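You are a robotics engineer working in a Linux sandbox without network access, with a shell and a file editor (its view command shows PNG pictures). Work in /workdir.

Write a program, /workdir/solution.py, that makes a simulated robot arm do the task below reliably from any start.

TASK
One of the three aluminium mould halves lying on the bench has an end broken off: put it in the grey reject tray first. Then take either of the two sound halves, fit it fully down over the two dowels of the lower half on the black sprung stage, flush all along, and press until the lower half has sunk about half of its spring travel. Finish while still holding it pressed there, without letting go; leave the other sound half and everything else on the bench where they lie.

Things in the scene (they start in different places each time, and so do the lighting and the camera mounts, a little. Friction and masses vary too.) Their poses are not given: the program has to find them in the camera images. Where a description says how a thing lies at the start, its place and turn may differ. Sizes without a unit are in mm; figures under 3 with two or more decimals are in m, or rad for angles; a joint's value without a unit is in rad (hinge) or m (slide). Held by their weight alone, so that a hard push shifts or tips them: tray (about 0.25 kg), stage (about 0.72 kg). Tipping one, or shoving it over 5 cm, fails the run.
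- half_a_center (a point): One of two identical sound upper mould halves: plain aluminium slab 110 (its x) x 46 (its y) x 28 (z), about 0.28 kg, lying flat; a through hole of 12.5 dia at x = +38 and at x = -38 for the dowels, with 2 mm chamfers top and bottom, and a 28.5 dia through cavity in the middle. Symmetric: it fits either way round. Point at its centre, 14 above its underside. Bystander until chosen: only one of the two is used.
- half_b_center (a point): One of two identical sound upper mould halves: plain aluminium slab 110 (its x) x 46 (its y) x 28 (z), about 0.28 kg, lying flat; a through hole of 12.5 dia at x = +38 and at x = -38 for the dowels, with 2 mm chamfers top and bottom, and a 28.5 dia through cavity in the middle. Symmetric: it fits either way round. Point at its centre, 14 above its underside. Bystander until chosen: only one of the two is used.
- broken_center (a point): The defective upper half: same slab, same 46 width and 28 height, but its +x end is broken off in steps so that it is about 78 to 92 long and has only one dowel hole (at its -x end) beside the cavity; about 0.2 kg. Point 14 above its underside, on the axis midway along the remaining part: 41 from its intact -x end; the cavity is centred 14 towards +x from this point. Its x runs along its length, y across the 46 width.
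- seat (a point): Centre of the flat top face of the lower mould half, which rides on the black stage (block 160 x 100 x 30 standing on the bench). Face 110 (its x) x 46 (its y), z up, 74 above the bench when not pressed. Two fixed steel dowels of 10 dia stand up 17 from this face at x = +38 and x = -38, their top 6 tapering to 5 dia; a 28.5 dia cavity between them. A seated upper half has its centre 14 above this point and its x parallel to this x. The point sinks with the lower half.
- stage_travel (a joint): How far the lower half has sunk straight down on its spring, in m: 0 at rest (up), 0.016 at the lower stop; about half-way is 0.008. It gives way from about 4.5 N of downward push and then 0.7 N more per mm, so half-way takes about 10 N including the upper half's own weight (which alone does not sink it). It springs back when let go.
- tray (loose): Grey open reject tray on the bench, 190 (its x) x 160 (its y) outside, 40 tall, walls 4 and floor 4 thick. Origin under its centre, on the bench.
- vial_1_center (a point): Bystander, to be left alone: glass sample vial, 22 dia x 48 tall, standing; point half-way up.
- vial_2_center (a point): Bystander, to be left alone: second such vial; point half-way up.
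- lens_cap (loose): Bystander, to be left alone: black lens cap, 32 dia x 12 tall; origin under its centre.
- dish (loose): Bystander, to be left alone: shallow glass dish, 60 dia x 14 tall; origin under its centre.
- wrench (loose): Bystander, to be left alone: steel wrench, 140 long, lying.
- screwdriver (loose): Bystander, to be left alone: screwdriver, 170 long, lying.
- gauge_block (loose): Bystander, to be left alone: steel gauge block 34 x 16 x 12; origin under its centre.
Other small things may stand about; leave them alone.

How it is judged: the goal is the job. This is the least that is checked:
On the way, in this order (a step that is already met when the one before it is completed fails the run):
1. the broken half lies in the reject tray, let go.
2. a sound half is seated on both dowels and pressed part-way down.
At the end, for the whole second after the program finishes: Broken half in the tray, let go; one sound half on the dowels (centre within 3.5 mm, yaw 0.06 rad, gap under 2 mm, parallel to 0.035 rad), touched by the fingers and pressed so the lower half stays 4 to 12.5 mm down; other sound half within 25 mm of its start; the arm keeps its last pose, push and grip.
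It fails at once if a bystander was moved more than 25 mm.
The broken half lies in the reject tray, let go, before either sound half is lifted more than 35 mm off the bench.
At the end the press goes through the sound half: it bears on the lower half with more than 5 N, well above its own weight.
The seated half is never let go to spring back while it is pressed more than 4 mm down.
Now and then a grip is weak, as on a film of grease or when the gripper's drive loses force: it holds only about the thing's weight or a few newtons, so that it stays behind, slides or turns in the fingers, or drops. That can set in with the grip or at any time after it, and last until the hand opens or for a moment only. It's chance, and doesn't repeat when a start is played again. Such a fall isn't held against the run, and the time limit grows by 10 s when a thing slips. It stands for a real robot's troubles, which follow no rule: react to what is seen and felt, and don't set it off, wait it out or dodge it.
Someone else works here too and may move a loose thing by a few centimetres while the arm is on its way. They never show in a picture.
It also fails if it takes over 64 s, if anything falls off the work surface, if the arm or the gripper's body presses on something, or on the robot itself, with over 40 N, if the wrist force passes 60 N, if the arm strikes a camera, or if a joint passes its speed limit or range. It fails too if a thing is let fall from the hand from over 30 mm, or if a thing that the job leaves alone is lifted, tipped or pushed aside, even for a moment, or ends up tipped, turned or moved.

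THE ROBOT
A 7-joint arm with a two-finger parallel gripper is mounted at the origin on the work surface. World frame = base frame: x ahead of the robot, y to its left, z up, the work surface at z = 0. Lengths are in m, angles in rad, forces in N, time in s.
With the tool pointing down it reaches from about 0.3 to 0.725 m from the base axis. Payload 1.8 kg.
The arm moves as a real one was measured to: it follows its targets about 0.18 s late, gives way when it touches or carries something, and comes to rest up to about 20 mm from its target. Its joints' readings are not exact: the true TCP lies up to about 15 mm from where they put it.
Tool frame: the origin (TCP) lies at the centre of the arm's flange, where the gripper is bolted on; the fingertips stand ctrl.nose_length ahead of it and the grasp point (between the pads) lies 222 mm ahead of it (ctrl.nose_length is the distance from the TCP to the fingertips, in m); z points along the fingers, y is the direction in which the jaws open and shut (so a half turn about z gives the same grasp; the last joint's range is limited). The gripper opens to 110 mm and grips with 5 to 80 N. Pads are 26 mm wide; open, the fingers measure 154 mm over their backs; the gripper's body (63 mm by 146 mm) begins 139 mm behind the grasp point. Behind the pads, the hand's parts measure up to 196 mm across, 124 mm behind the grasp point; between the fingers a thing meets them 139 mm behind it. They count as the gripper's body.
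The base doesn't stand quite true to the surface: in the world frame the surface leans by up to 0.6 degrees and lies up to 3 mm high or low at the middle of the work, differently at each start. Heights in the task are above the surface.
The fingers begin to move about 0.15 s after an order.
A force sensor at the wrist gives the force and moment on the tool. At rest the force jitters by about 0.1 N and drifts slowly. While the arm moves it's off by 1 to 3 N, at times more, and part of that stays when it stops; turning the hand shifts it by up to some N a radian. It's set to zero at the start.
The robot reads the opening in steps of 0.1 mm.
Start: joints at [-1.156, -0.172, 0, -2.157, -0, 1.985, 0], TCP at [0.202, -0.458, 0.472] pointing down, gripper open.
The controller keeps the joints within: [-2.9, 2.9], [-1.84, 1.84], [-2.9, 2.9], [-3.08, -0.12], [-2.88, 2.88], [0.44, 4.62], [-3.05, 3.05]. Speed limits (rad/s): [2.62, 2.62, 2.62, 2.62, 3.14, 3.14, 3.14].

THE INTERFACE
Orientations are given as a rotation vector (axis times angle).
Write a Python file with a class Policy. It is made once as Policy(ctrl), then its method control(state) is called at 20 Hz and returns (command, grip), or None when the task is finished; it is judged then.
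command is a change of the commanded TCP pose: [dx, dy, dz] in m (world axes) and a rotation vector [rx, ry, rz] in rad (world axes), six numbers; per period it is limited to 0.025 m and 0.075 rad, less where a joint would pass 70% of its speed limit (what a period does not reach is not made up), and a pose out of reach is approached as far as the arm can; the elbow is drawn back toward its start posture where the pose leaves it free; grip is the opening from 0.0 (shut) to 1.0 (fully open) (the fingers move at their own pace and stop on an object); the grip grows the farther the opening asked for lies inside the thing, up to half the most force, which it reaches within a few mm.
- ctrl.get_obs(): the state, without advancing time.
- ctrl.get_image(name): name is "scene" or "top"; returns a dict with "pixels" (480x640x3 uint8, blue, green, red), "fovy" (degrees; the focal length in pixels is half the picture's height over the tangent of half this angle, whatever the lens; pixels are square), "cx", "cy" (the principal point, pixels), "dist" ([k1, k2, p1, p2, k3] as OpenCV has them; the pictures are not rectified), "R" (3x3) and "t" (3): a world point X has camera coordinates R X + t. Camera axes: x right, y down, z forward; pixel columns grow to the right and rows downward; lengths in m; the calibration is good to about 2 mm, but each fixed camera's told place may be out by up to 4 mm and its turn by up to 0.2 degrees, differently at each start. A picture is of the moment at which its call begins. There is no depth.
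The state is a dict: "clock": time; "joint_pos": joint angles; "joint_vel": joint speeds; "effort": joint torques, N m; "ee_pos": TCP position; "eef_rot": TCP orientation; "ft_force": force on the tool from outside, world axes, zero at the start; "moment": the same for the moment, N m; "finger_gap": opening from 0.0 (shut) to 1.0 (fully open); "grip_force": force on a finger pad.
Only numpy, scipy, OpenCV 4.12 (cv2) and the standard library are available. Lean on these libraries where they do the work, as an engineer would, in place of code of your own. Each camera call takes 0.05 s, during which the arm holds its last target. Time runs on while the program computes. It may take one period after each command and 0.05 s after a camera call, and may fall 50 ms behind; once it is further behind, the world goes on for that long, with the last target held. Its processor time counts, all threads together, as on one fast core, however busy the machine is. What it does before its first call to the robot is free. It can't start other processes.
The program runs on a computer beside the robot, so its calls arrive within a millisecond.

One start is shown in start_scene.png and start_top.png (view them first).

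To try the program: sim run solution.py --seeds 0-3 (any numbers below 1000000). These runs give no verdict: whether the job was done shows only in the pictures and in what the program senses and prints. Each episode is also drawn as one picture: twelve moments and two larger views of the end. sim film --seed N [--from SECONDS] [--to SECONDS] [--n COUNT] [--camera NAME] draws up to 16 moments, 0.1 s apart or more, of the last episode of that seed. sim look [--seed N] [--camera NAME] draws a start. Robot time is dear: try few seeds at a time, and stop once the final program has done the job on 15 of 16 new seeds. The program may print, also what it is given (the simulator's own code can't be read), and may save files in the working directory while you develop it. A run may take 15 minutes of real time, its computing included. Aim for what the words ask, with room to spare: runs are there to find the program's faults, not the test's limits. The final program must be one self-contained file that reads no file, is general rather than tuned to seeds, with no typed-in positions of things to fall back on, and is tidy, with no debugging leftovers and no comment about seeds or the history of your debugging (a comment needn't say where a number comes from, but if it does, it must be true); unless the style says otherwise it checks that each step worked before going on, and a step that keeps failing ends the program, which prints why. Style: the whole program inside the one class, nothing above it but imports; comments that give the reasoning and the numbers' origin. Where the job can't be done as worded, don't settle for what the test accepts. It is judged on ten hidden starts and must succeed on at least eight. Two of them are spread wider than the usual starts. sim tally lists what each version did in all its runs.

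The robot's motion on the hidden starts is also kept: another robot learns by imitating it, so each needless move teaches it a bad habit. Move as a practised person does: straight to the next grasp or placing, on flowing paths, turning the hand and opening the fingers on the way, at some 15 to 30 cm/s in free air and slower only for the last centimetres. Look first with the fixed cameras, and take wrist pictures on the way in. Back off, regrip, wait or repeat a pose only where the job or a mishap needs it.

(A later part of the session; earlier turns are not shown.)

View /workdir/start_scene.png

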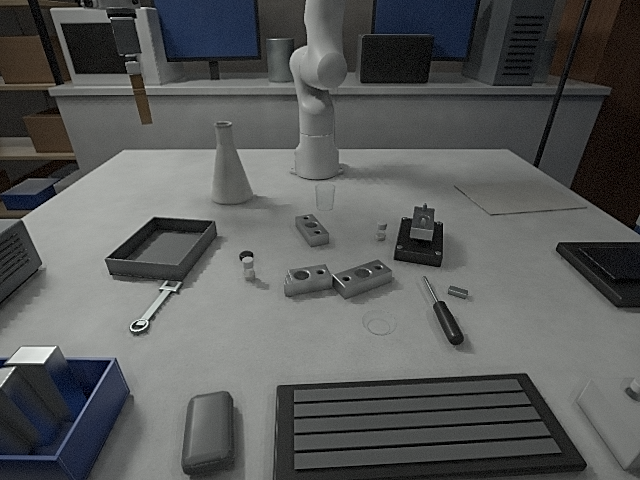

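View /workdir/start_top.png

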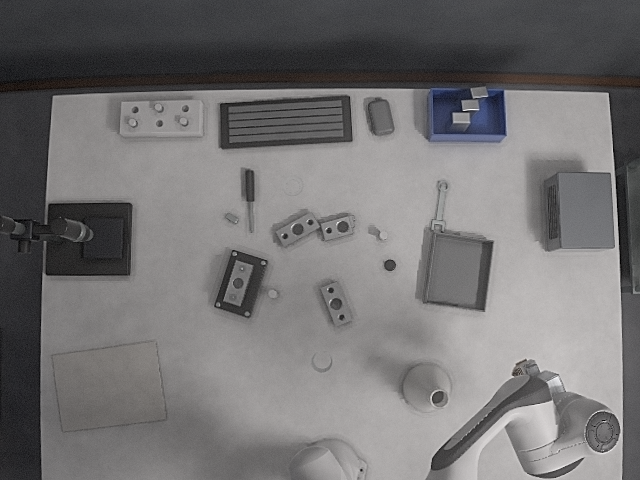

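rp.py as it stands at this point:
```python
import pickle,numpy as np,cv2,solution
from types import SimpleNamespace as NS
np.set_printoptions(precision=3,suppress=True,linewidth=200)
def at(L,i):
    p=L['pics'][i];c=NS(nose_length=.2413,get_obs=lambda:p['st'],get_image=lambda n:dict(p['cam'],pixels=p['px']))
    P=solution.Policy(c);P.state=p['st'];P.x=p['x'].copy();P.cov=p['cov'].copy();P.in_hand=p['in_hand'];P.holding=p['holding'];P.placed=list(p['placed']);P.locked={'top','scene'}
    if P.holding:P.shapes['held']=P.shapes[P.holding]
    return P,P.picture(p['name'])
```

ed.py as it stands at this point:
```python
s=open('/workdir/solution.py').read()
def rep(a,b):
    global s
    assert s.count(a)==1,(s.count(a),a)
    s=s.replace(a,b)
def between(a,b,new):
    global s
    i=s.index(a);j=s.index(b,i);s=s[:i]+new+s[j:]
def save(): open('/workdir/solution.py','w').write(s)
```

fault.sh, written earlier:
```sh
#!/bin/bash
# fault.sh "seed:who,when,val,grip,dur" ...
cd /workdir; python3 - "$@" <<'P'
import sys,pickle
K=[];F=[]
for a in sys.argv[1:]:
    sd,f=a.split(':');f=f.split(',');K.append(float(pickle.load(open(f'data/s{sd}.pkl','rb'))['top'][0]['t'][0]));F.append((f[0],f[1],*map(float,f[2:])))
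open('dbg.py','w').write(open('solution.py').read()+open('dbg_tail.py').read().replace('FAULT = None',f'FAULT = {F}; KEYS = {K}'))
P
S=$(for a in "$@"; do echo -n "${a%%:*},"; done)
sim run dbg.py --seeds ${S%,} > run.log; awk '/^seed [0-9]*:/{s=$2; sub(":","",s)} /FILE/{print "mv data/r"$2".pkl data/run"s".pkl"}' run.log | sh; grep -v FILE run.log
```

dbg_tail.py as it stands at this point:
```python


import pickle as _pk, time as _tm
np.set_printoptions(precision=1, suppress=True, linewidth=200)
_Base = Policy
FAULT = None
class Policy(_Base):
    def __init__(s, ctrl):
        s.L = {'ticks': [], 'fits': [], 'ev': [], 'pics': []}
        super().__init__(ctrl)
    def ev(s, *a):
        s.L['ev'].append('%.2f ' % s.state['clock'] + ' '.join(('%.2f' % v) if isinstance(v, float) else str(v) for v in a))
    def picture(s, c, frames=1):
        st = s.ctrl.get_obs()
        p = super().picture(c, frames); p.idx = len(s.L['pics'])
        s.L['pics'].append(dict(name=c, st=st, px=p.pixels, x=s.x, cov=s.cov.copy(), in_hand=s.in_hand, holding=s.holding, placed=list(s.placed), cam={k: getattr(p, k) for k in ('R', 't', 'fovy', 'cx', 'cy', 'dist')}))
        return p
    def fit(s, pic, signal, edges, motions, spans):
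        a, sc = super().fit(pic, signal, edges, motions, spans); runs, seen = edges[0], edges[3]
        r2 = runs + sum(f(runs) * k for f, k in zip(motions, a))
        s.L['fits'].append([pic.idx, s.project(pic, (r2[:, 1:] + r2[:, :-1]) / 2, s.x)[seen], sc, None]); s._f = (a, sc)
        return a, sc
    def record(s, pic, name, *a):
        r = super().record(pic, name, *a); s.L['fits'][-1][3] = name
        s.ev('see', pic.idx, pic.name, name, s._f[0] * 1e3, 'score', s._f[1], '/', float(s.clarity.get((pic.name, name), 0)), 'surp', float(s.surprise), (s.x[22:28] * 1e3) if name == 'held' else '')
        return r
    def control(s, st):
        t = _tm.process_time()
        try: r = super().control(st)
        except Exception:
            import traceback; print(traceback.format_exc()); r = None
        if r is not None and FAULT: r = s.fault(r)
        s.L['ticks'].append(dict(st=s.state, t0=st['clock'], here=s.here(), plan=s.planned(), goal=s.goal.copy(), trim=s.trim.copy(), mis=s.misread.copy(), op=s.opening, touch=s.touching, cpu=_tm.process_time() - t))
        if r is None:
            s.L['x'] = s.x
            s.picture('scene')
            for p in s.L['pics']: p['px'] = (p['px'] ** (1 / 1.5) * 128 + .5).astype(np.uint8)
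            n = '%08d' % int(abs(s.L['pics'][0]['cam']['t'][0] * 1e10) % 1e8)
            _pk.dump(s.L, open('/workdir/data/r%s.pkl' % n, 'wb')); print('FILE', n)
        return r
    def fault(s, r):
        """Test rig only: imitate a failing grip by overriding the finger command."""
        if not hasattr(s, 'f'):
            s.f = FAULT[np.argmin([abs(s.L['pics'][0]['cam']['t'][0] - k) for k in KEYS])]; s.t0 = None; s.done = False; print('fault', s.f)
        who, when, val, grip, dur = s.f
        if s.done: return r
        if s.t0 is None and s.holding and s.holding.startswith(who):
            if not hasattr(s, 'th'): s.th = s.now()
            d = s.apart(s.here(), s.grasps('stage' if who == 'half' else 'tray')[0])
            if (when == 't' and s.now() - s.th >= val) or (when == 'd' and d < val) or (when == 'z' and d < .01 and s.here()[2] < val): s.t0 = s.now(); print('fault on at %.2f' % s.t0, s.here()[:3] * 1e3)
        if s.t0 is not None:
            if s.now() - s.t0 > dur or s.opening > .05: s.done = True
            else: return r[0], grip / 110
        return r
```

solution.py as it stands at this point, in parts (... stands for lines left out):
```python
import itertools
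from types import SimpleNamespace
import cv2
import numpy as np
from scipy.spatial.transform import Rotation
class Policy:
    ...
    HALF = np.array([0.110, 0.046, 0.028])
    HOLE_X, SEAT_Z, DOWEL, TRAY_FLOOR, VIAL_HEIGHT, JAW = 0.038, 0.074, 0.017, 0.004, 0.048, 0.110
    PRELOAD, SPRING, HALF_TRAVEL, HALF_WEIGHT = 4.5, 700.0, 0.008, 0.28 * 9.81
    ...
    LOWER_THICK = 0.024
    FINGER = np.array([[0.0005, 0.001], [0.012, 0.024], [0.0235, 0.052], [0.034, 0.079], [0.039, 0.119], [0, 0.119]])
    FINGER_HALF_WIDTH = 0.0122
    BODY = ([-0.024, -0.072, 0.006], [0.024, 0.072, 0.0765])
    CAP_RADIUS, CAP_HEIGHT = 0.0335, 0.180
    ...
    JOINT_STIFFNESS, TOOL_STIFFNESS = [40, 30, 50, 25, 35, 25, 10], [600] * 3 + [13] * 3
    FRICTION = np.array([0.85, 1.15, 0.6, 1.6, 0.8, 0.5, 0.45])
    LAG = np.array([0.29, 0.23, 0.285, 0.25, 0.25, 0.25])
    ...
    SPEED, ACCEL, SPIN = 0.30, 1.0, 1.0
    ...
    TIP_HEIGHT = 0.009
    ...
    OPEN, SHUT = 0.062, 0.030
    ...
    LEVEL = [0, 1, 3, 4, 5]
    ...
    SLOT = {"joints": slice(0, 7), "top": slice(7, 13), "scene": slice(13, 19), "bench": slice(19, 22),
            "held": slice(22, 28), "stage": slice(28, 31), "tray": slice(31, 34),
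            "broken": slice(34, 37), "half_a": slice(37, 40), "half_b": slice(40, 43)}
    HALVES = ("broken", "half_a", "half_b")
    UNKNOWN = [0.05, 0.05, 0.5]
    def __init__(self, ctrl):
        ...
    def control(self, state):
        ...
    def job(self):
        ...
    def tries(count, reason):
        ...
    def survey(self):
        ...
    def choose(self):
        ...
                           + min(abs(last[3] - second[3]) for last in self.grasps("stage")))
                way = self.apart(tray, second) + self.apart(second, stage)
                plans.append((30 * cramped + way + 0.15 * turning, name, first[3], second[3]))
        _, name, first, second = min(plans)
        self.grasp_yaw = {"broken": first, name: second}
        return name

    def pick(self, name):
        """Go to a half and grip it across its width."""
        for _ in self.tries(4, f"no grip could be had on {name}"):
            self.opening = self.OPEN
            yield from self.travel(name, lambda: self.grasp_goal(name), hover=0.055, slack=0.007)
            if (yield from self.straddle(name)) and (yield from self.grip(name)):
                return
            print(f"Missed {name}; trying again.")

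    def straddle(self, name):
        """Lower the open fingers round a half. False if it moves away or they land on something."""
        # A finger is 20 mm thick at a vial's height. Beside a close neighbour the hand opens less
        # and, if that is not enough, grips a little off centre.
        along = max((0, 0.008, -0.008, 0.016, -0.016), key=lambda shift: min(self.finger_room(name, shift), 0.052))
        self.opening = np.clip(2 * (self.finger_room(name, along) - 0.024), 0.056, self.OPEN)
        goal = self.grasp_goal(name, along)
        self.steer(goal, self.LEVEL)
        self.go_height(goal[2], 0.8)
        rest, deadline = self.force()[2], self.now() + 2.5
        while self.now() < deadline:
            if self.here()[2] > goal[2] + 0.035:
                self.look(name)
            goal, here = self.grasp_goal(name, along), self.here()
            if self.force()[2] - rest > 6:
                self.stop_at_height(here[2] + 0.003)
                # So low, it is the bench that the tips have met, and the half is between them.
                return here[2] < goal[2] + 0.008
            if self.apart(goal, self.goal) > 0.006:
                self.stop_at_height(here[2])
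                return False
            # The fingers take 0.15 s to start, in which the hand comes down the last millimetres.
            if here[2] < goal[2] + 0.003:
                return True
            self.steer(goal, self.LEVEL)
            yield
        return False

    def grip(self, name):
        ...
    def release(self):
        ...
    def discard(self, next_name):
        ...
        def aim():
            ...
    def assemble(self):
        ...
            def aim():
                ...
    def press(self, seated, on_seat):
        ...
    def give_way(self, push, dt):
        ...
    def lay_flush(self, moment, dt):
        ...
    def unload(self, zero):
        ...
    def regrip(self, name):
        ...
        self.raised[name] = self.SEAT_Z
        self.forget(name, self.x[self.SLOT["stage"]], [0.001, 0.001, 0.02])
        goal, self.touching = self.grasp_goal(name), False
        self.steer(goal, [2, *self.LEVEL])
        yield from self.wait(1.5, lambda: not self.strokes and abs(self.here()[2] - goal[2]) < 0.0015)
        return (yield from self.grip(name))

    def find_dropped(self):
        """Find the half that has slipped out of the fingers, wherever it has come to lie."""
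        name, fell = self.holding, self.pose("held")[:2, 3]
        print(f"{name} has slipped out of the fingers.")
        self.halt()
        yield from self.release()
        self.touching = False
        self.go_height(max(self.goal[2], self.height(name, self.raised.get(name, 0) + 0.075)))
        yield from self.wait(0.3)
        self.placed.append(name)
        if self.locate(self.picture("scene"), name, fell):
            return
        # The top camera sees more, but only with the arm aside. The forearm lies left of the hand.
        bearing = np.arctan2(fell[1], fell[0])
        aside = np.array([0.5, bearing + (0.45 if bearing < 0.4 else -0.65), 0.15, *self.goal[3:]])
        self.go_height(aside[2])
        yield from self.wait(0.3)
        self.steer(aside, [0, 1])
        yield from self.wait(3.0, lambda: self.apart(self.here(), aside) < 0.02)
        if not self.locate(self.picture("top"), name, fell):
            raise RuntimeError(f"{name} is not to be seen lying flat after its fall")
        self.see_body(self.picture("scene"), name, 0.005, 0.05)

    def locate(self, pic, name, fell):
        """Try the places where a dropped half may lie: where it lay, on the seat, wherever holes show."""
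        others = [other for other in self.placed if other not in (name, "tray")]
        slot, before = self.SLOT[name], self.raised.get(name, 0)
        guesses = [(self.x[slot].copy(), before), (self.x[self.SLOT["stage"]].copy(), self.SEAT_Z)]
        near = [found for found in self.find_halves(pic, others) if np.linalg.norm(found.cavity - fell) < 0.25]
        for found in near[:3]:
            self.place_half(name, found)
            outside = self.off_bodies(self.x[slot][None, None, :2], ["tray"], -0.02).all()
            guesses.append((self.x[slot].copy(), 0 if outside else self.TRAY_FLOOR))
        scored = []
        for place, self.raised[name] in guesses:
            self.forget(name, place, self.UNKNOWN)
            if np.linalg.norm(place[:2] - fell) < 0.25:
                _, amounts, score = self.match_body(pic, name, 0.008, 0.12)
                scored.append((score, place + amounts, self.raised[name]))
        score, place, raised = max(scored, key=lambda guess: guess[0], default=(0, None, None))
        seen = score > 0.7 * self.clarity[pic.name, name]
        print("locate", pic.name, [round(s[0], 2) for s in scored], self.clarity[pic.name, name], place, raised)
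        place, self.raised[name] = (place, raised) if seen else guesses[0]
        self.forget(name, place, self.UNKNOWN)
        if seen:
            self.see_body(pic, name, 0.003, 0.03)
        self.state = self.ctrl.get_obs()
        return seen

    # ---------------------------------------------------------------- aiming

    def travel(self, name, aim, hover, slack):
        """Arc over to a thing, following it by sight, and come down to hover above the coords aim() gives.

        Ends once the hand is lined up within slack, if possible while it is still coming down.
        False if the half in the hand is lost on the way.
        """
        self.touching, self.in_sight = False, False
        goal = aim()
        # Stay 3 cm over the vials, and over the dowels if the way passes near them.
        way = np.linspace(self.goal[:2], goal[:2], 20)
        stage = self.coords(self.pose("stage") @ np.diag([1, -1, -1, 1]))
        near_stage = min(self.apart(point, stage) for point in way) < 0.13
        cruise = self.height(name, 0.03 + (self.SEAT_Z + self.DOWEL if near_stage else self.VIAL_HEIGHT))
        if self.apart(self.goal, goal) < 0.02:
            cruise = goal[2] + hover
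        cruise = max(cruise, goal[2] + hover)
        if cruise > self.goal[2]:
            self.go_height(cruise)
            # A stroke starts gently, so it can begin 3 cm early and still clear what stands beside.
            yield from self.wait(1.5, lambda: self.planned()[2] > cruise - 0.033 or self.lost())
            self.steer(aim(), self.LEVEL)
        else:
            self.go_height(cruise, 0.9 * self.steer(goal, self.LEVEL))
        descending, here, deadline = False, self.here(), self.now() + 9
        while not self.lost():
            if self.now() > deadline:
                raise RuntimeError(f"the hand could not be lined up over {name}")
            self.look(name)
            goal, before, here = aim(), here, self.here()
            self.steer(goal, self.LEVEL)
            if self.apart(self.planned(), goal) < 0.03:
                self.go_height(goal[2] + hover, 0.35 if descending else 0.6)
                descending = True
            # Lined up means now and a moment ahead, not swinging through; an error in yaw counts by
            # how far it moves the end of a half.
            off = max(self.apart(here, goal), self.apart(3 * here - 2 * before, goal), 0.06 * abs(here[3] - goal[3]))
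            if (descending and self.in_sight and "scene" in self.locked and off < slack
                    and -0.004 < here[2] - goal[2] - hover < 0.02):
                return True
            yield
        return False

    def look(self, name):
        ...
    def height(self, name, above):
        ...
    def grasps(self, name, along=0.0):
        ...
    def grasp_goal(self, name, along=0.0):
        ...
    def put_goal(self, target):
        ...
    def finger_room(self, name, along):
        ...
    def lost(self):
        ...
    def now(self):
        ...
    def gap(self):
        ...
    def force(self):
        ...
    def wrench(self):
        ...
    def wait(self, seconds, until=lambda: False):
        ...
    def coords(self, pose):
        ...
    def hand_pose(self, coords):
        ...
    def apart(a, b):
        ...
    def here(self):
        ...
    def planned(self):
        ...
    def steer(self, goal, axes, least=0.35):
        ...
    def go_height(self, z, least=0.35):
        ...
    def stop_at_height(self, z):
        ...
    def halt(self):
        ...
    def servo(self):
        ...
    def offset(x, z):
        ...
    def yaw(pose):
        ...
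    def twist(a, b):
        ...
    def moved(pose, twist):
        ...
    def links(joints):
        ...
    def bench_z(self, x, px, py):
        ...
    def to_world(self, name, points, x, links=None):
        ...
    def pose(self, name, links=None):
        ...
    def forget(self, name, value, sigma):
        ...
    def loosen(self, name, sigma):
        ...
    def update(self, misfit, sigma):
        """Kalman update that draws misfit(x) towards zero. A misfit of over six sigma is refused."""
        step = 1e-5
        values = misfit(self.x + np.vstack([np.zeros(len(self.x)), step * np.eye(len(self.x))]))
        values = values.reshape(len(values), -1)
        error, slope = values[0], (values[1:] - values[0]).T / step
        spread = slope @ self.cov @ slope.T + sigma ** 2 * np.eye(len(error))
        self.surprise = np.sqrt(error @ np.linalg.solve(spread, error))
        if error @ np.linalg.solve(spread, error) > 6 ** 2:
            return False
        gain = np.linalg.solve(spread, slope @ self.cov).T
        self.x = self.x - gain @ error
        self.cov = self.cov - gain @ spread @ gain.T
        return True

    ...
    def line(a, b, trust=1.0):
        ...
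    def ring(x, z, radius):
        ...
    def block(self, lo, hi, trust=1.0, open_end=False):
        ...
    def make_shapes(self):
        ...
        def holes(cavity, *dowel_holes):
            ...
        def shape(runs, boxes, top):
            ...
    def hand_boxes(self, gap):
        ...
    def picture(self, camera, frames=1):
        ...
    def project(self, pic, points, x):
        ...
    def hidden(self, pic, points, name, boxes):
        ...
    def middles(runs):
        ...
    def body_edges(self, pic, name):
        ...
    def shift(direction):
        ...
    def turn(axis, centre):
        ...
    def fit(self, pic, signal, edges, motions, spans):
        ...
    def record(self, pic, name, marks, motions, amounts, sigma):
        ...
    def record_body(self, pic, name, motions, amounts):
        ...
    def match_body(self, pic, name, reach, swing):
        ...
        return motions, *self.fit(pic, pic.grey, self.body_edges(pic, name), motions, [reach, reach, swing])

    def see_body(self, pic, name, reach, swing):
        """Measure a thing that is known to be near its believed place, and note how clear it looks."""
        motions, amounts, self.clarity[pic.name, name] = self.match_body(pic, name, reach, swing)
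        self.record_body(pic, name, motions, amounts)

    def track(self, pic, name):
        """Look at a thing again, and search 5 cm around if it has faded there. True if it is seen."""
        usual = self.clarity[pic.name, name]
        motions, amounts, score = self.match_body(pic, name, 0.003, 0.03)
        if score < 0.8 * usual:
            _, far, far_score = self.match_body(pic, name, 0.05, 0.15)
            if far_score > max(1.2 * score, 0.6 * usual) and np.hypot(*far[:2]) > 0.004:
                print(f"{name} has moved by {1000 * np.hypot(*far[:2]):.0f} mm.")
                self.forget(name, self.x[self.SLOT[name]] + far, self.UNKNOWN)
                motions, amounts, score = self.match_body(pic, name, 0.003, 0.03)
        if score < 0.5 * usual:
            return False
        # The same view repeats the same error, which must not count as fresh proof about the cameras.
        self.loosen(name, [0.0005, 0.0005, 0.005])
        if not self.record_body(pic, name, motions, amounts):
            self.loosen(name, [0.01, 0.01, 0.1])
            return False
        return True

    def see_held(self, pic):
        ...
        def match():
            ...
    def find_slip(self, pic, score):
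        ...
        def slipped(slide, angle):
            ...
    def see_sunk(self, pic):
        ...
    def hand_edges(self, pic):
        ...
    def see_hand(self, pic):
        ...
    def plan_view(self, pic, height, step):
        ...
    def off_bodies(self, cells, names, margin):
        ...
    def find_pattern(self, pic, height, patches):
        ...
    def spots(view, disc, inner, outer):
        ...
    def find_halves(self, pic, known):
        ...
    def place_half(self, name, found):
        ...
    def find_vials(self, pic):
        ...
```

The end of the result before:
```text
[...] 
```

```bash
cd /workdir && python3 -c "
import pickle,cv2,numpy as np
ims=[]
for s,i in ((13,17),(13,20),(8,39),(11,15)):
    L=pickle.load(open(f'data/run{s}.pkl','rb'));ims.append(L['pics'][i]['px'])
cv2.imwrite('pics/a.png',cv2.resize(np.vstack([np.hstack(ims[:2]),np.hstack(ims[2:])]),None,fx=1.4,fy=1.4,interpolation=cv2.INTER_CUBIC))"
```

View /workdir/pics/a.png

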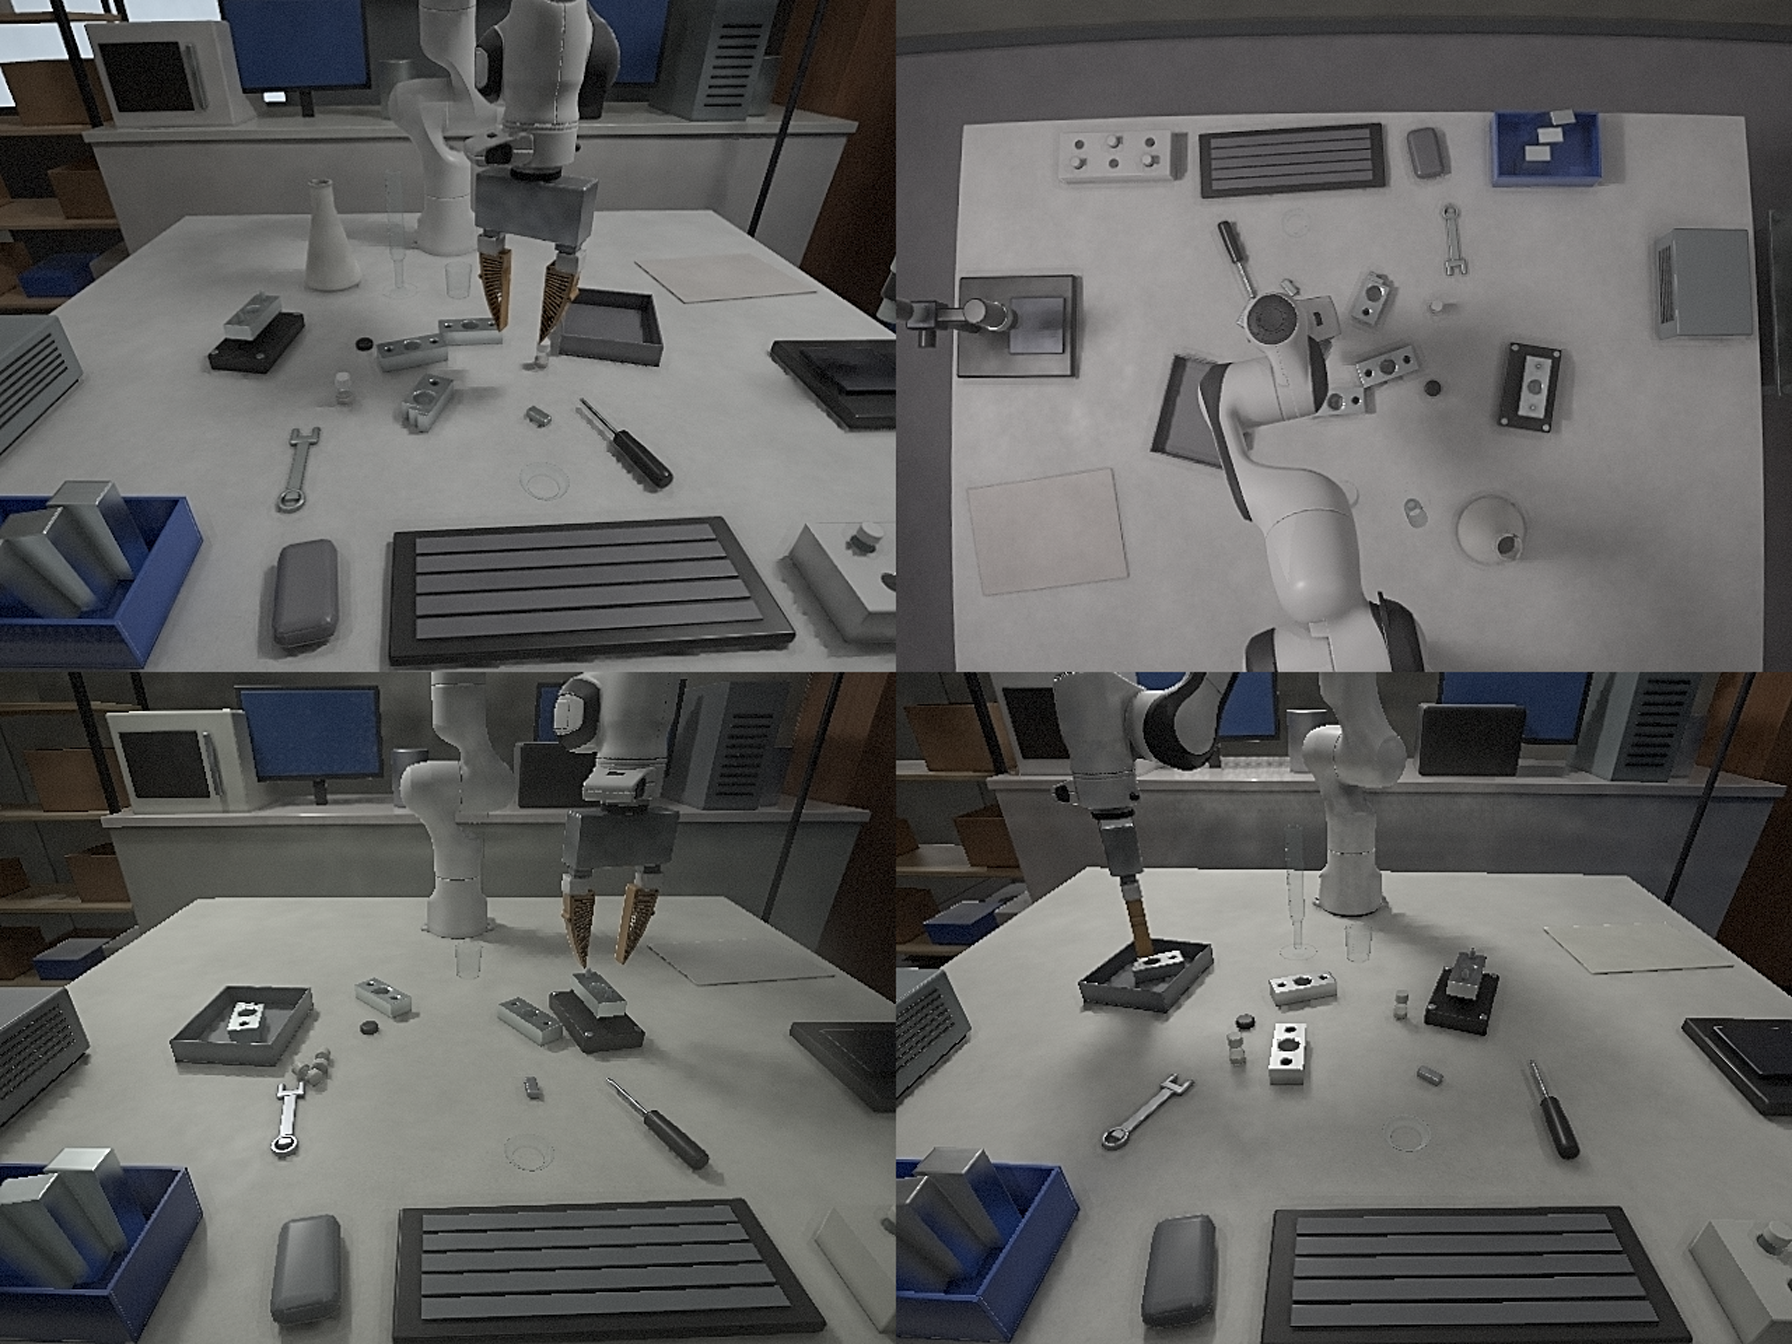

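```bash
cd /workdir && cat > t13.py <<'E'
from rp import *
import sys,io,contextlib
from multiprocessing import Pool
def one(sd):
    L=pickle.load(open(f'data/run{sd}.pkl','rb'));out=[]
    P,sc=at(L,2);x0=P.x.copy()
    P1,s1=at(L,1);P1.x=x0;P1.placed=list(P.placed)
    us={n:P1.match_body(s1,n,.003,.03)[2] for n in P.HALVES}
    gone=set()
    for i,p in enumerate(L['pics']):
        if p['holding']:gone.add(p['holding'])
        if p['name']!='scene' or i<2 or (sd==13 and i>16):continue
        P,pic=at(L,i)
        for n in P.HALVES:
            if n==p['holding'] and P.here()[2]<.06: continue
            if n in gone and n not in P.placed:
                P.placed.append(n);s=P.match_body(pic,n,.008,.12)[2];v=P.body_edges(pic,n)[3].mean();P.placed.pop()
                out.append((sd,i,n,'empty',s/us[n],s,v,0,0))
            elif n not in gone:
                s=P.match_body(pic,n,.003,.03)[2];v=P.body_edges(pic,n)[3].mean()
                _,far,fs=P.match_body(pic,n,.05,.15)
                out.append((sd,i,n,'there',s/us[n],s,v,fs/us[n],np.hypot(*far[:2])*1e3))
    return out
R=sum(Pool(8).map(one,range(16)),[])
pickle.dump(R,open('/tmp/R.pkl','wb'))
for k in('empty','there'):
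    a=np.array([r[4:] for r in R if r[3]==k]);print(k,len(a));print(np.percentile(a,[0,1,5,25,50,75,95,99,100],axis=0))
print([r for r in R if r[3]=='empty' and r[4]>.55].__len__())
for r in R:
    if r[3]=='there' and r[8]>4 and r[4]<.8 and r[7]>max(1.2*r[4],.6):print(r[:4],np.array(r[4:]))
E
nproc; time python3 t13.py
```

```text
4
empty 440
[[0.    0.    0.    0.    0.   ]
 [0.022 0.024 0.456 0.    0.   ]
 [0.027 0.026 0.754 0.    0.   ]
 [0.043 0.036 0.769 0.    0.   ]
 [0.079 0.076 0.825 0.    0.   ]
 [0.129 0.114 0.885 0.    0.   ]
 [0.212 0.186 0.885 0.    0.   ]
 [0.257 0.234 0.885 0.    0.   ]
 [1.058 1.023 0.885 0.    0.   ]]
there 897
[[ 0.     0.     0.     0.     0.   ]
 [ 0.588  0.439  0.111  0.626  0.   ]
 [ 0.885  0.631  0.406  0.895  0.   ]
 [ 0.978  0.805  0.782  0.979  0.276]
 [ 1.005  0.93   0.825  1.005  0.588]
 [ 1.051  1.084  0.825  1.051  1.007]
 [ 1.181  1.611  0.874  1.184  1.604]
 [ 1.324  1.702  0.885  1.333 15.739]
 [ 1.72   1.958  0.885  1.708 75.722]]
1
(1, 15, 'half_b', 'there') [ 0.609  0.639  0.304  0.884 20.404]
(2, 6, 'broken', 'there') [ 0.504  0.443  0.885  0.999 19.168]
(3, 6, 'broken', 'there') [ 0.326  0.36   0.769  0.964 25.069]
(6, 12, 'half_a', 'there') [ 0.678  0.976  0.121  0.955 45.199]
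(7, 29, 'half_b', 'there') [ 0.793  0.759  0.033  1.533 75.722]
(8, 8, 'broken', 'there') [ 0.592  0.302  0.885  1.327 15.596]
(9, 8, 'broken', 'there') [ 0.342  0.263  0.885  1.104 22.129]
(13, 5, 'broken', 'there') [ 0.125  0.121  0.769  0.993 32.125]

real	0m41.690s
user	2m36.071s
sys	0m4.538s
```

```bash
cd /workdir && cat > t14.py <<'E'
from rp import *
from multiprocessing import Pool
def one(sd):
    L=pickle.load(open(f'data/run{sd}.pkl','rb'));out=[]
    P,sc=at(L,2);x0=P.x.copy();us={}
    for i,c in ((0,'top'),(1,'scene')):
        P1,s1=at(L,i);P1.x=x0;P1.placed=list(P.placed)
        for n in P.HALVES: us[c,n]=P1.match_body(s1,n,.003,.03)[2]
    for i,p in enumerate(L['pics']):
        if p['holding']:break
        if i<2 or i%2==0 and p['name']=='scene':continue
        for n in ('broken','half_a'):
            P,pic=at(L,i);true=P.x[P.SLOT[n]].copy()
            for r,f in enumerate(P.find_halves(pic,[o for o in P.placed if o not in(n,'tray')])[:5]):
                P.place_half(n,f);_,a,s=P.match_body(pic,n,.008,.12);P.x[P.SLOT[n]]+=a
                v=P.body_edges(pic,n)[3].mean();d=P.x[P.SLOT[n]]-true;dy=abs((d[2]+np.pi/2)%np.pi-np.pi/2)
                out.append((sd,i,n,p['name'],np.hypot(*d[:2])*1e3,dy,r,f.strength,s/us[p['name'],n],v))
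    return out
R=sum(Pool(4).map(one,range(16)),[])
pickle.dump(R,open('/tmp/R2.pkl','wb'))
E
time python3 t14.py; python3 - <<'E'
import pickle,numpy as np
np.set_printoptions(precision=2,suppress=True,linewidth=200)
R=pickle.load(open('/tmp/R2.pkl','rb'))
for c in('scene','top'):
    print(c,len({r[:3] for r in R if r[3]==c}))
    for k,f in(('true',lambda r:r[4]<5 and r[5]<.1),('near',lambda r:r[4]<45 and not(r[4]<5 and r[5]<.1)),('false',lambda r:r[4]>=45)):
        a=np.array([r[6:] for r in R if r[3]==c and f(r)]);print(k,len(a));print(np.percentile(a,[0,5,50,95,99,100],axis=0))
    for r in R:
        if r[3]==c and (r[4]>5 or r[5]>.1) and r[8]>.6 and r[9]>.4 and r[7]>.03:print(r[:3],np.array(r[4:]))
E
```

```text
scene 124
true 97
[[0.   0.14 0.63 0.41]
 [0.   0.18 0.93 0.65]
 [0.   0.41 1.01 0.82]
 [2.2  1.06 1.19 0.88]
 [3.04 1.19 1.35 0.88]
 [4.   1.43 1.36 0.88]]
near 39
[[0.   0.11 0.31 0.07]
 [1.   0.17 0.33 0.23]
 [2.   0.26 0.5  0.78]
 [4.   0.4  0.94 0.88]
 [4.   0.43 1.09 0.89]
 [4.   0.44 1.13 0.89]]
false 484
[[0.   0.11 0.   0.  ]
 [0.   0.15 0.12 0.  ]
 [2.   0.24 0.5  0.67]
 [4.   0.41 1.84 0.88]
 [4.   0.5  2.43 0.88]
 [4.   0.51 3.08 0.88]]
(0, 3, 'half_a') [682.44   1.     1.     0.21   0.72   0.82]
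(0, 9, 'broken') [488.39   0.5    4.     0.2    0.61   0.88]
(0, 9, 'half_a') [682.55   1.     4.     0.2    0.72   0.82]
(0, 11, 'half_a') [681.47   1.02   1.     0.23   0.72   0.82]
(1, 3, 'half_a') [523.63   1.27   3.     0.26   0.72   0.43]
(1, 9, 'half_a') [525.92   1.19   4.     0.25   0.77   0.43]
(1, 11, 'half_a') [523.89   1.28   2.     0.31   0.73   0.42]
(2, 5, 'broken') [454.64   0.08   0.     0.38   0.84   0.49]
(2, 11, 'broken') [81.69  0.02  2.    0.29  0.68  0.46]
(3, 9, 'half_a') [323.32   0.56   0.     0.3    0.79   0.45]
(5, 3, 'broken') [191.02   0.09   4.     0.24   0.61   0.78]
(5, 3, 'half_a') [266.48   0.02   4.     0.21   0.68   0.82]
(5, 9, 'broken') [40.    0.13  1.    0.28  0.62  0.72]
(5, 9, 'broken') [232.5    0.79   4.     0.26   0.6    0.88]
(5, 9, 'half_a') [470.9    1.52   4.     0.24   0.71   0.41]
(5, 11, 'broken') [189.23   0.03   2.     0.26   0.67   0.88]
(5, 11, 'half_a') [268.09   0.03   1.     0.26   0.65   0.82]
(5, 11, 'half_a') [42.37  0.19  4.    0.23  0.61  0.74]
(8, 3, 'broken') [219.02   1.25   1.     0.29   0.85   0.77]
(8, 3, 'broken') [243.17   1.3    2.     0.21   0.83   0.88]
(8, 3, 'half_a') [273.13   0.72   3.     0.16   0.72   0.45]
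(8, 5, 'broken') [218.88   1.23   2.     0.27   0.84   0.77]
(8, 9, 'broken') [225.88   1.24   0.     0.27   0.81   0.77]
(8, 9, 'broken') [246.41   1.51   2.     0.2    0.82   0.88]
(8, 11, 'broken') [225.91   1.24   0.     0.27   0.81   0.77]
(8, 11, 'broken') [246.43   1.51   2.     0.2    0.82   0.88]
(9, 3, 'broken') [398.01   0.81   1.     0.24   0.94   0.4 ]
(9, 3, 'broken') [220.52   1.45   3.     0.21   0.82   0.66]
(9, 3, 'half_a') [277.16   0.43   4.     0.21   0.66   0.76]
(9, 5, 'broken') [560.8    1.18   1.     0.24   0.76   0.88]
(9, 5, 'broken') [232.01   0.22   2.     0.23   0.65   0.69]
(9, 5, 'broken') [212.37   1.36   4.     0.2    0.83   0.77]
(9, 5, 'half_a') [501.91   0.75   1.     0.24   0.78   0.82]
(9, 9, 'broken') [241.02   0.18   2.     0.24   0.62   0.69]
(9, 9, 'broken') [566.6    1.17   3.     0.24   0.67   0.88]
(9, 9, 'half_a') [501.58   0.74   3.     0.24   0.74   0.82]
(9, 11, 'broken') [241.28   0.18   4.     0.24   0.63   0.69]
(10, 3, 'broken') [42.33  0.43  2.    0.21  0.63  0.74]
(10, 5, 'broken') [42.6   0.42  2.    0.21  0.68  0.74]
(10, 9, 'broken') [42.58  0.39  2.    0.2   0.67  0.72]
(10, 11, 'broken') [43.44  0.24  2.    0.26  0.66  0.69]
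(10, 11, 'broken') [205.61   1.45   4.     0.15   0.66   0.77]
(11, 3, 'broken') [16.59  0.14  2.    0.39  0.61  0.87]
(11, 3, 'broken') [55.05  0.15  3.    0.32  0.65  0.7 ]
(11, 3, 'half_a') [70.45  0.56  2.    0.32  0.6   0.82]
(11, 5, 'broken') [55.37  0.15  4.    0.32  0.68  0.7 ]
(11, 5, 'half_a') [70.62  0.56  4.    0.32  0.63  0.82]
(12, 3, 'broken') [188.03   1.39   1.     0.27   0.67   0.71]
(12, 3, 'broken') [214.46   1.24   2.     0.22   0.73   0.88]
(12, 3, 'broken') [174.51   0.08   3.     0.22   0.68   0.64]
(12, 5, 'broken') [188.01   1.38   1.     0.26   0.67   0.71]
(12, 5, 'broken') [204.83   1.48   3.     0.22   0.63   0.88]
(12, 5, 'broken') [173.69   0.2    4.     0.22   0.65   0.65]
(12, 9, 'broken') [206.61   1.07   2.     0.23   0.66   0.88]
(12, 11, 'broken') [188.3    1.37   1.     0.23   0.66   0.71]
(12, 11, 'broken') [204.52   1.48   2.     0.22   0.66   0.88]
(12, 11, 'broken') [179.05   0.09   3.     0.22   0.69   0.69]
(13, 3, 'broken') [183.65   1.47   0.     0.39   0.63   0.79]
(14, 9, 'half_a') [38.22  0.14  1.    0.17  0.61  0.53]
(15, 11, 'broken') [44.34  0.62  4.    0.32  0.7   0.4 ]
top 106
true 62
[[0.   0.23 0.57 0.06]
 [0.   0.4  0.71 0.74]
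 [0.   0.74 1.   0.83]
 [0.95 1.03 1.14 0.88]
 [2.39 1.11 1.26 0.88]
 [3.   1.11 1.29 0.88]]
near 57
[[0.   0.17 0.25 0.  ]
 [0.   0.21 0.29 0.26]
 [2.   0.3  0.49 0.78]
 [4.   0.42 0.87 0.88]
 [4.   0.52 1.06 0.88]
 [4.   0.61 1.06 0.88]]
false 411
[[0.   0.15 0.   0.  ]
 [0.   0.19 0.02 0.  ]
 [2.   0.29 0.49 0.67]
 [4.   0.46 0.84 0.88]
 [4.   0.7  1.72 0.88]
 [4.   0.73 2.15 0.88]]
(0, 4, 'broken') [20.79  0.01  1.    0.3   0.61  0.78]
(0, 4, 'broken') [304.27   0.08   4.     0.26   0.81   0.68]
(0, 7, 'broken') [146.25   0.34   2.     0.26   0.64   0.82]
(0, 7, 'broken') [177.29   0.35   3.     0.26   0.66   0.69]
(0, 13, 'broken') [185.01   0.18   2.     0.28   0.64   0.86]
(0, 13, 'broken') [367.97   0.85   4.     0.25   0.72   0.42]
(1, 4, 'broken') [401.88   1.48   2.     0.28   0.72   0.51]
(1, 7, 'broken') [181.71   1.46   0.     0.28   0.67   0.77]
(1, 7, 'broken') [250.69   1.48   2.     0.28   0.65   0.88]
(1, 7, 'broken') [402.8    1.5    3.     0.27   0.7    0.5 ]
(1, 7, 'broken') [192.16   1.42   4.     0.27   0.6    0.77]
(1, 7, 'half_a') [272.2    0.49   0.     0.28   0.65   0.72]
(1, 7, 'half_a') [307.44   0.49   2.     0.28   0.66   0.83]
(1, 7, 'half_a') [288.33   0.49   4.     0.27   0.68   0.78]
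(1, 10, 'broken') [195.18   1.33   0.     0.33   0.6    0.78]
(1, 10, 'broken') [191.46   1.34   2.     0.31   0.62   0.82]
(1, 10, 'broken') [102.87   1.31   4.     0.3    0.79   0.7 ]
(1, 10, 'half_a') [274.5    0.62   2.     0.32   0.62   0.83]
(2, 4, 'broken') [457.52   1.12   2.     0.63   0.63   0.53]
(2, 4, 'broken') [99.84  0.66  4.    0.28  0.6   0.73]
(2, 7, 'broken') [190.2    0.37   1.     0.29   0.88   0.72]
(2, 7, 'broken') [161.33   0.27   2.     0.27   0.81   0.77]
(2, 7, 'broken') [186.82   0.17   3.     0.26   0.81   0.88]
(2, 7, 'half_a') [43.71  0.01  1.    0.42  0.62  0.82]
(2, 7, 'half_a') [87.41  0.98  3.    0.29  0.7   0.77]
(2, 10, 'broken') [169.93   0.36   0.     0.36   0.74   0.75]
(2, 10, 'broken') [119.21   0.69   2.     0.27   0.8    0.77]
(2, 10, 'broken') [136.92   0.22   3.     0.26   0.83   0.72]
(2, 10, 'half_a') [48.68  0.89  3.    0.28  0.67  0.75]
(2, 10, 'half_a') [24.78  0.88  4.    0.28  0.66  0.8 ]
(3, 10, 'broken') [99.44  0.68  1.    0.37  0.61  0.74]
(3, 10, 'broken') [32.72  0.83  2.    0.35  0.87  0.41]
(3, 10, 'half_a') [130.8    0.14   3.     0.35   0.69   0.56]
(5, 4, 'broken') [410.67   0.06   1.     0.38   0.62   0.49]
(5, 4, 'broken') [398.48   1.49   2.     0.36   0.83   0.42]
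(5, 4, 'broken') [500.22   1.42   3.     0.34   0.63   0.53]
(5, 4, 'half_a') [447.83   1.57   4.     0.36   0.72   0.47]
(5, 7, 'broken') [399.51   1.51   3.     0.34   0.83   0.42]
(5, 7, 'half_a') [448.71   1.57   3.     0.34   0.73   0.47]
(5, 10, 'broken') [411.26   0.05   0.     0.46   0.62   0.49]
(5, 10, 'broken') [399.5    1.5    3.     0.3    0.77   0.42]
(5, 10, 'broken') [172.8    1.05   4.     0.29   0.71   0.88]
(5, 10, 'half_a') [259.44   1.     2.     0.31   0.64   0.81]
(5, 10, 'half_a') [448.62   1.57   3.     0.3    0.69   0.47]
(5, 10, 'half_a') [225.11   1.03   4.     0.29   0.64   0.83]
(5, 13, 'broken') [411.41   0.06   0.     0.45   0.63   0.5 ]
(6, 4, 'broken') [511.81   1.22   3.     0.21   0.75   0.88]
(6, 4, 'broken') [444.28   1.33   4.     0.2    0.63   0.81]
(6, 7, 'broken') [270.37   0.18   3.     0.19   0.65   0.71]
(6, 7, 'broken') [225.04   0.94   4.     0.16   0.7    0.76]
(6, 13, 'broken') [148.55   1.45   3.     0.19   0.61   0.53]
(8, 4, 'half_a') [52.46  1.09  4.    0.36  0.6   0.77]
(8, 7, 'broken') [47.15  0.09  0.    0.38  0.73  0.78]
(8, 10, 'broken') [134.3    0.09   0.     0.44   0.71   0.78]
(8, 10, 'half_a') [299.19   1.14   1.     0.44   0.64   0.83]
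(9, 4, 'broken') [18.    0.06  1.    0.3   0.62  0.88]
(9, 4, 'broken') [274.21   0.67   2.     0.29   0.7    0.79]
(9, 4, 'broken') [235.21   0.13   3.     0.28   0.68   0.7 ]
(9, 7, 'broken') [220.44   1.03   0.     0.34   0.65   0.49]
(9, 7, 'broken') [360.74   1.46   1.     0.34   0.63   0.53]
(9, 7, 'broken') [232.74   0.28   4.     0.28   0.78   0.68]
(9, 10, 'broken') [191.9    1.48   0.     0.3    0.66   0.87]
(9, 10, 'broken') [196.4    1.48   1.     0.29   0.66   0.78]
(9, 10, 'broken') [365.83   1.43   2.     0.27   0.63   0.53]
(9, 10, 'broken') [175.19   1.47   3.     0.27   0.83   0.78]
(9, 13, 'broken') [194.88   1.51   0.     0.29   0.65   0.85]
(9, 13, 'broken') [189.77   1.57   1.     0.27   0.68   0.78]
(9, 13, 'broken') [178.41   1.54   2.     0.27   0.8    0.88]
(9, 13, 'broken') [179.51   1.52   4.     0.26   0.77   0.78]
(10, 7, 'broken') [33.4   0.9   2.    0.22  0.62  0.79]
(10, 7, 'broken') [19.49  1.02  3.    0.22  0.87  0.78]
(10, 7, 'half_a') [172.74   0.65   4.     0.22   0.97   0.75]
(10, 10, 'half_a') [336.61   0.02   2.     0.2    0.74   0.49]
(12, 4, 'broken') [184.05   1.1    2.     0.34   0.6    0.76]
(12, 4, 'broken') [318.73   1.31   3.     0.32   0.69   0.78]
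(12, 10, 'broken') [139.01   1.1    1.     0.33   0.99   0.55]
(12, 10, 'broken') [183.86   1.07   3.     0.33   0.64   0.76]
(12, 13, 'broken') [184.25   1.14   1.     0.35   0.61   0.76]
(13, 4, 'broken') [175.47   0.18   1.     0.22   0.76   0.8 ]
(13, 4, 'broken') [177.95   0.5    2.     0.22   0.74   0.72]
(13, 7, 'broken') [198.2    0.49   1.     0.24   0.67   0.67]
(13, 7, 'broken') [161.43   0.51   3.     0.21   0.72   0.71]
(13, 10, 'broken') [190.14   1.26   0.     0.26   0.71   0.78]
(13, 10, 'broken') [159.41   0.5    2.     0.22   0.8    0.72]
(13, 10, 'broken') [190.55   0.57   4.     0.19   0.63   0.76]
(14, 4, 'broken') [198.37   0.04   4.     0.27   0.69   0.78]
(14, 4, 'half_a') [212.52   1.09   3.     0.29   0.64   0.67]
(14, 4, 'half_a') [327.73   0.94   4.     0.27   0.6    0.83]
(14, 7, 'broken') [180.04   0.44   2.     0.34   0.85   0.88]
(14, 7, 'half_a') [40.38  0.54  2.    0.34  1.05  0.77]
(14, 10, 'broken') [189.26   0.22   3.     0.32   0.76   0.78]
(14, 10, 'half_a') [146.64   0.78   4.     0.32   0.86   0.83]
(14, 13, 'broken') [147.97   1.13   1.     0.37   0.63   0.56]
(14, 13, 'broken') [177.39   0.51   2.     0.35   0.82   0.8 ]
(14, 13, 'half_a') [196.26   0.83   1.     0.41   0.69   0.78]
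(14, 13, 'half_a') [221.25   0.55   3.     0.35   0.75   0.64]
(14, 13, 'half_a') [191.95   0.83   4.     0.34   0.82   0.78]

real	0m21.027s
user	1m13.005s
sys	0m4.024s
```

```bash
cd /workdir && cat > t15.py <<'E'
from rp import *
from multiprocessing import Pool
def one(sd):
    L=pickle.load(open(f'data/run{sd}.pkl','rb'));out=[]
    if sd==13:return out
    P,sc=at(L,2);x0=P.x.copy()
    P1,s1=at(L,1);P1.x=x0;P1.placed=list(P.placed)
    us={n:P1.match_body(s1,n,.003,.03)[2] for n in P.HALVES}
    n=L['pics'][-1]['holding']
    for i,p in enumerate(L['pics']):
        if p['name']!='scene' or i<2:continue
        P,pic=at(L,i)
        vs,vt=[P.body_edges(pic,k)[3].mean() for k in('stage','tray')]
        last=i==len(L['pics'])-1
        P.placed=[k for k in P.placed if k not in(n,'held')]+[n];P.raised[n]=P.SEAT_Z-.0075*last;P.x[P.SLOT[n]]=P.x[P.SLOT['stage']]
        s=P.match_body(pic,n,.003,.03)[2]
        if last or not p['holding']: out.append((last,s,s/us[n],P.body_edges(pic,n)[3].mean(),vs,vt))
    return out
R=np.array(sum(Pool(4).map(one,range(16)),[]))
for k in(0,1):print(np.percentile(R[R[:,0]==k,1:],[0,5,50,95,100],axis=0))
E
python3 t15.py
```

```text
[[0.189 0.168 0.367 0.546 0.081]
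 [0.211 0.175 0.801 0.639 0.559]
 [0.304 0.329 0.825 0.678 0.708]
 [0.574 0.74  0.833 0.725 0.714]
 [0.617 0.796 0.833 0.725 0.714]]
[[0.485 0.621 0.483 0.396 0.689]
 [0.63  0.637 0.489 0.443 0.691]
 [0.884 0.898 0.608 0.509 0.713]
 [1.18  1.326 0.629 0.548 0.714]
 [1.21  1.561 0.629 0.551 0.714]]
```

```bash
cd /workdir && cat > /tmp/e.py <<'E'
from ed import *
between('    def pick(self, name):','    def straddle(','''    def pick(self, name):
        """Go to a half and grip it across its width."""
        for attempt in self.tries(4, f"no grip could be had on {name}"):
            self.opening = self.OPEN
            yield from self.travel(name, lambda: self.grasp_goal(name), hover=0.055, slack=0.007)
            if (self.in_sight or attempt) and (yield from self.straddle(name)) and (yield from self.grip(name)):
                return
            print(f"Missed {name}; trying again.")
            if attempt or not self.in_sight:
                yield from self.search(name, self.pose(name)[:2, 3])

''')
between('    def find_dropped(self):','    # ---------------------------------------------------------------- aiming','''    def find_dropped(self):
        """Find the half that has slipped out of the fingers, wherever it has come to lie."""
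        name, held = self.holding, self.pose("held")
        print(f"{name} has slipped out of the fingers.")
        self.halt()
        yield from self.release()
        self.placed.append(name)
        self.rise_over(name)
        yield from self.wait(0.3)
        # It may have stayed behind or, from over the seat, have landed between the dowels' feet or on their tips.
        guesses = [(1, self.x[self.SLOT[name]].copy(), self.raised.get(name, 0))]
        if np.linalg.norm((held - self.pose("stage"))[:2, 3]) < 0.02:
            guesses += [(1, [*held[:2, 3], self.yaw(held)], self.SEAT_Z + up) for up in (0, self.DOWEL)]
        if not self.locate(self.picture("scene"), name, guesses):
            yield from self.search(name, held[:2, 3])

    def rise_over(self, name):
        self.touching = False
        self.go_height(max(self.goal[2], self.height(name, self.raised.get(name, 0) + 0.075)))

    def search(self, name, near):
        """Step aside and find a half by its holes in the top view, where clutter is least like it."""
        # The forearm lies left of the hand, so a step to the right has to be longer.
        bearing = np.arctan2(near[1], near[0])
        aside = np.array([0.5, bearing + (0.5 if bearing < 0.4 else -0.7), 0.15, *self.goal[3:]])
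        self.touching = False
        self.go_height(aside[2])
        yield from self.wait(1.5, lambda: self.planned()[2] > aside[2] - 0.033)
        self.steer(aside, [0, 1])
        yield from self.wait(3.0, lambda: self.apart(self.here(), aside) < 0.02)
        pic, guesses = self.picture("top"), []
        finds = self.find_halves(pic, [other for other in self.placed if other not in (name, "tray")])
        for found in [found for found in finds if np.linalg.norm(found.cavity - near) < 0.2][:4]:
            self.place_half(name, found)
            place = self.x[self.SLOT[name]].copy()
            outside = self.off_bodies(place[None, None, :2], ["tray"], -0.02).all()
            guesses.append((found.strength, place, 0 if outside else self.TRAY_FLOOR))
        if not self.locate(pic, name, guesses):
            raise RuntimeError(f"{name} is not to be seen lying flat")
        self.see_body(self.picture("scene"), name, 0.005, 0.05)
        self.state = self.ctrl.get_obs()

    def locate(self, pic, name, guesses):
        """Put a half at the best of some guesses, each (weight, x y yaw, height). False if none fits."""
        fits = []
        for weight, place, raised in guesses:
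            self.forget(name, place, self.UNKNOWN)
            self.raised[name] = raised
            _, amounts, score = self.match_body(pic, name, 0.008, 0.12)
            # The arm's shadow was seen to dim a half's edges to 0.6 of their usual strength; bare bench gives 0.3.
            if score > 0.55 * self.clarity[pic.name, name] and self.in_view(pic, name):
                fits.append((weight * score, place + amounts, raised))
        if fits:
            _, place, self.raised[name] = max(fits, key=lambda fit: fit[0])
            self.forget(name, place, self.UNKNOWN)
            self.see_body(pic, name, 0.003, 0.03)
        self.state = self.ctrl.get_obs()
        return bool(fits)

''')
rep('''        self.rise_over(name)
        yield from self.wait(0.3)''','''        self.touching = False
        self.go_height(max(self.goal[2], self.height(name, self.raised.get(name, 0) + 0.075)))
        yield from self.wait(0.3)''')
between('    def rise_over(','    def search(','')
rep("have landed between the dowels' feet or on their tips","have landed on it or on the dowels' tips")
rep('''        Ends once the hand is lined up within slack, if possible while it is still coming down.
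        False if the half in the hand is lost on the way.''','''        Ends once the hand is lined up within slack, if possible while it is still coming down; if the
        thing or the hand cannot be seen by then, 1.5 s later. False if the half in the hand is lost.''')
rep('descending, here, deadline = False, self.here(), self.now() + 9','descending, here, deadline, patience = False, self.here(), self.now() + 9, np.inf')
rep('''            if (descending and self.in_sight and "scene" in self.locked and off < slack
                    and -0.004 < here[2] - goal[2] - hover < 0.02):
                return True
''','''            if descending and off < slack and -0.004 < here[2] - goal[2] - hover < 0.02:
                patience = min(patience, self.now() + 1.5)
                if self.in_sight and "scene" in self.locked or self.now() > patience:
                    return True
''')
rep('''    def track(self, pic, name):''','''    def in_view(self, pic, name):
        """Whether enough of a thing's edges can be seen to tell it from clutter; a free half shows 0.8."""
        return self.body_edges(pic, name)[3].mean() > 0.4

    def track(self, pic, name):''')
rep('if score < 0.8 * usual:','if score < 0.8 * usual and self.in_view(pic, name):')
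rep('''        self.surprise = np.sqrt(error @ np.linalg.solve(spread, error))
''','')
save()
E
cp solution.py /tmp/sol_before.py; PYTHONPATH=. python3 /tmp/e.py && sed -i "s/'surp', float(s.surprise)/'ok', r/" dbg_tail.py && ./fault.sh 13:broken,t,0,48,0.6 5:half,t,0,48,0.6 8:half,d,0.12,48,0.5 3:half,z,0.125,48,0.5
```

```text
seed 13: ran (25.06 s, 0.96 s of it while the program computed)
  peaks (forces smoothed over 0.04 s; joint_speed as a share of its limit): {'wrist_N': 7.22, 'joint_speed': 0.52}; upsets: ['broken was moved 32 mm at 3.1 s']
  printed:
    fault ('broken', 't', 0.0, 48.0, 0.6)
    broken has moved by 32 mm.
    fault on at 5.62 [642.3 -55.3   8.5]
    broken has slipped out of the fingers.
    The lower half is seen 8.0 mm down, under 9.9 N.
seed 5: ran (23.12 s, 0.77 s of it while the program computed)
  peaks (forces smoothed over 0.04 s; joint_speed as a share of its limit): {'wrist_N': 7.44, 'joint_speed': 0.28}
  printed:
    fault ('half', 't', 0.0, 48.0, 0.6)
    fault on at 13.02 [ 479.9 -181.6    8.9]
    half_b has slid 18 mm and turned -9 degrees in the fingers.
    half_b has slipped out of the fingers.
    The lower half is seen 8.0 mm down, under 10.0 N.
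seed 8: ran (26.56 s, 0.91 s of it while the program computed)
  peaks (forces smoothed over 0.04 s; joint_speed as a share of its limit): {'wrist_N': 6.68, 'joint_speed': 0.46}; upsets: ['broken was moved 16 mm at 3.1 s']
  printed:
    fault ('half', 'd', 0.12, 48.0, 0.5)
    broken has moved by 16 mm.
    fault on at 13.94 [485.3 226.4 118.5]
    half_b has slipped out of the fingers.
    The lower half is seen 6.8 mm down, under 9.1 N.
seed 3: stopped at 27.55 s: the program stopped with an error, or used up its computing time (27.55 s, 0.5 s of it while the program computed)
  peaks (forces smoothed over 0.04 s; joint_speed as a share of its limit): {'wrist_N': 7.01, 'joint_speed': 0.32}; upsets: ['broken was moved 25 mm at 3.2 s']
  printed:
    Traceback (most recent call last):
      File "/workdir/dbg.py", line 1151, in control
    OSError: [Errno 27] File too large
    fault ('half', 'z', 0.125, 48.0, 0.5)
    broken has moved by 25 mm.
    broken has slipped out of the fingers.
    fault on at 22.85 [ 595.  -570.5  118.9]
    half_b has slipped out of the fingers.
    The lower half is seen 7.4 mm down, under 10.6 N.
seed 3 drawn, picture: /workdir/pics/film_42_3.png
seed 5 drawn, picture: /workdir/pics/film_42_5.png
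seed 8 drawn, picture: /workdir/pics/film_42_8.png
seed 13 drawn, picture: /workdir/pics/film_42_13.png
4 run
sh: line 4: syntax error near unexpected token `('
sh: line 4: `mv data/ropen('/workdir/data/r%s.pkl'.pkl data/run3.pkl'
```

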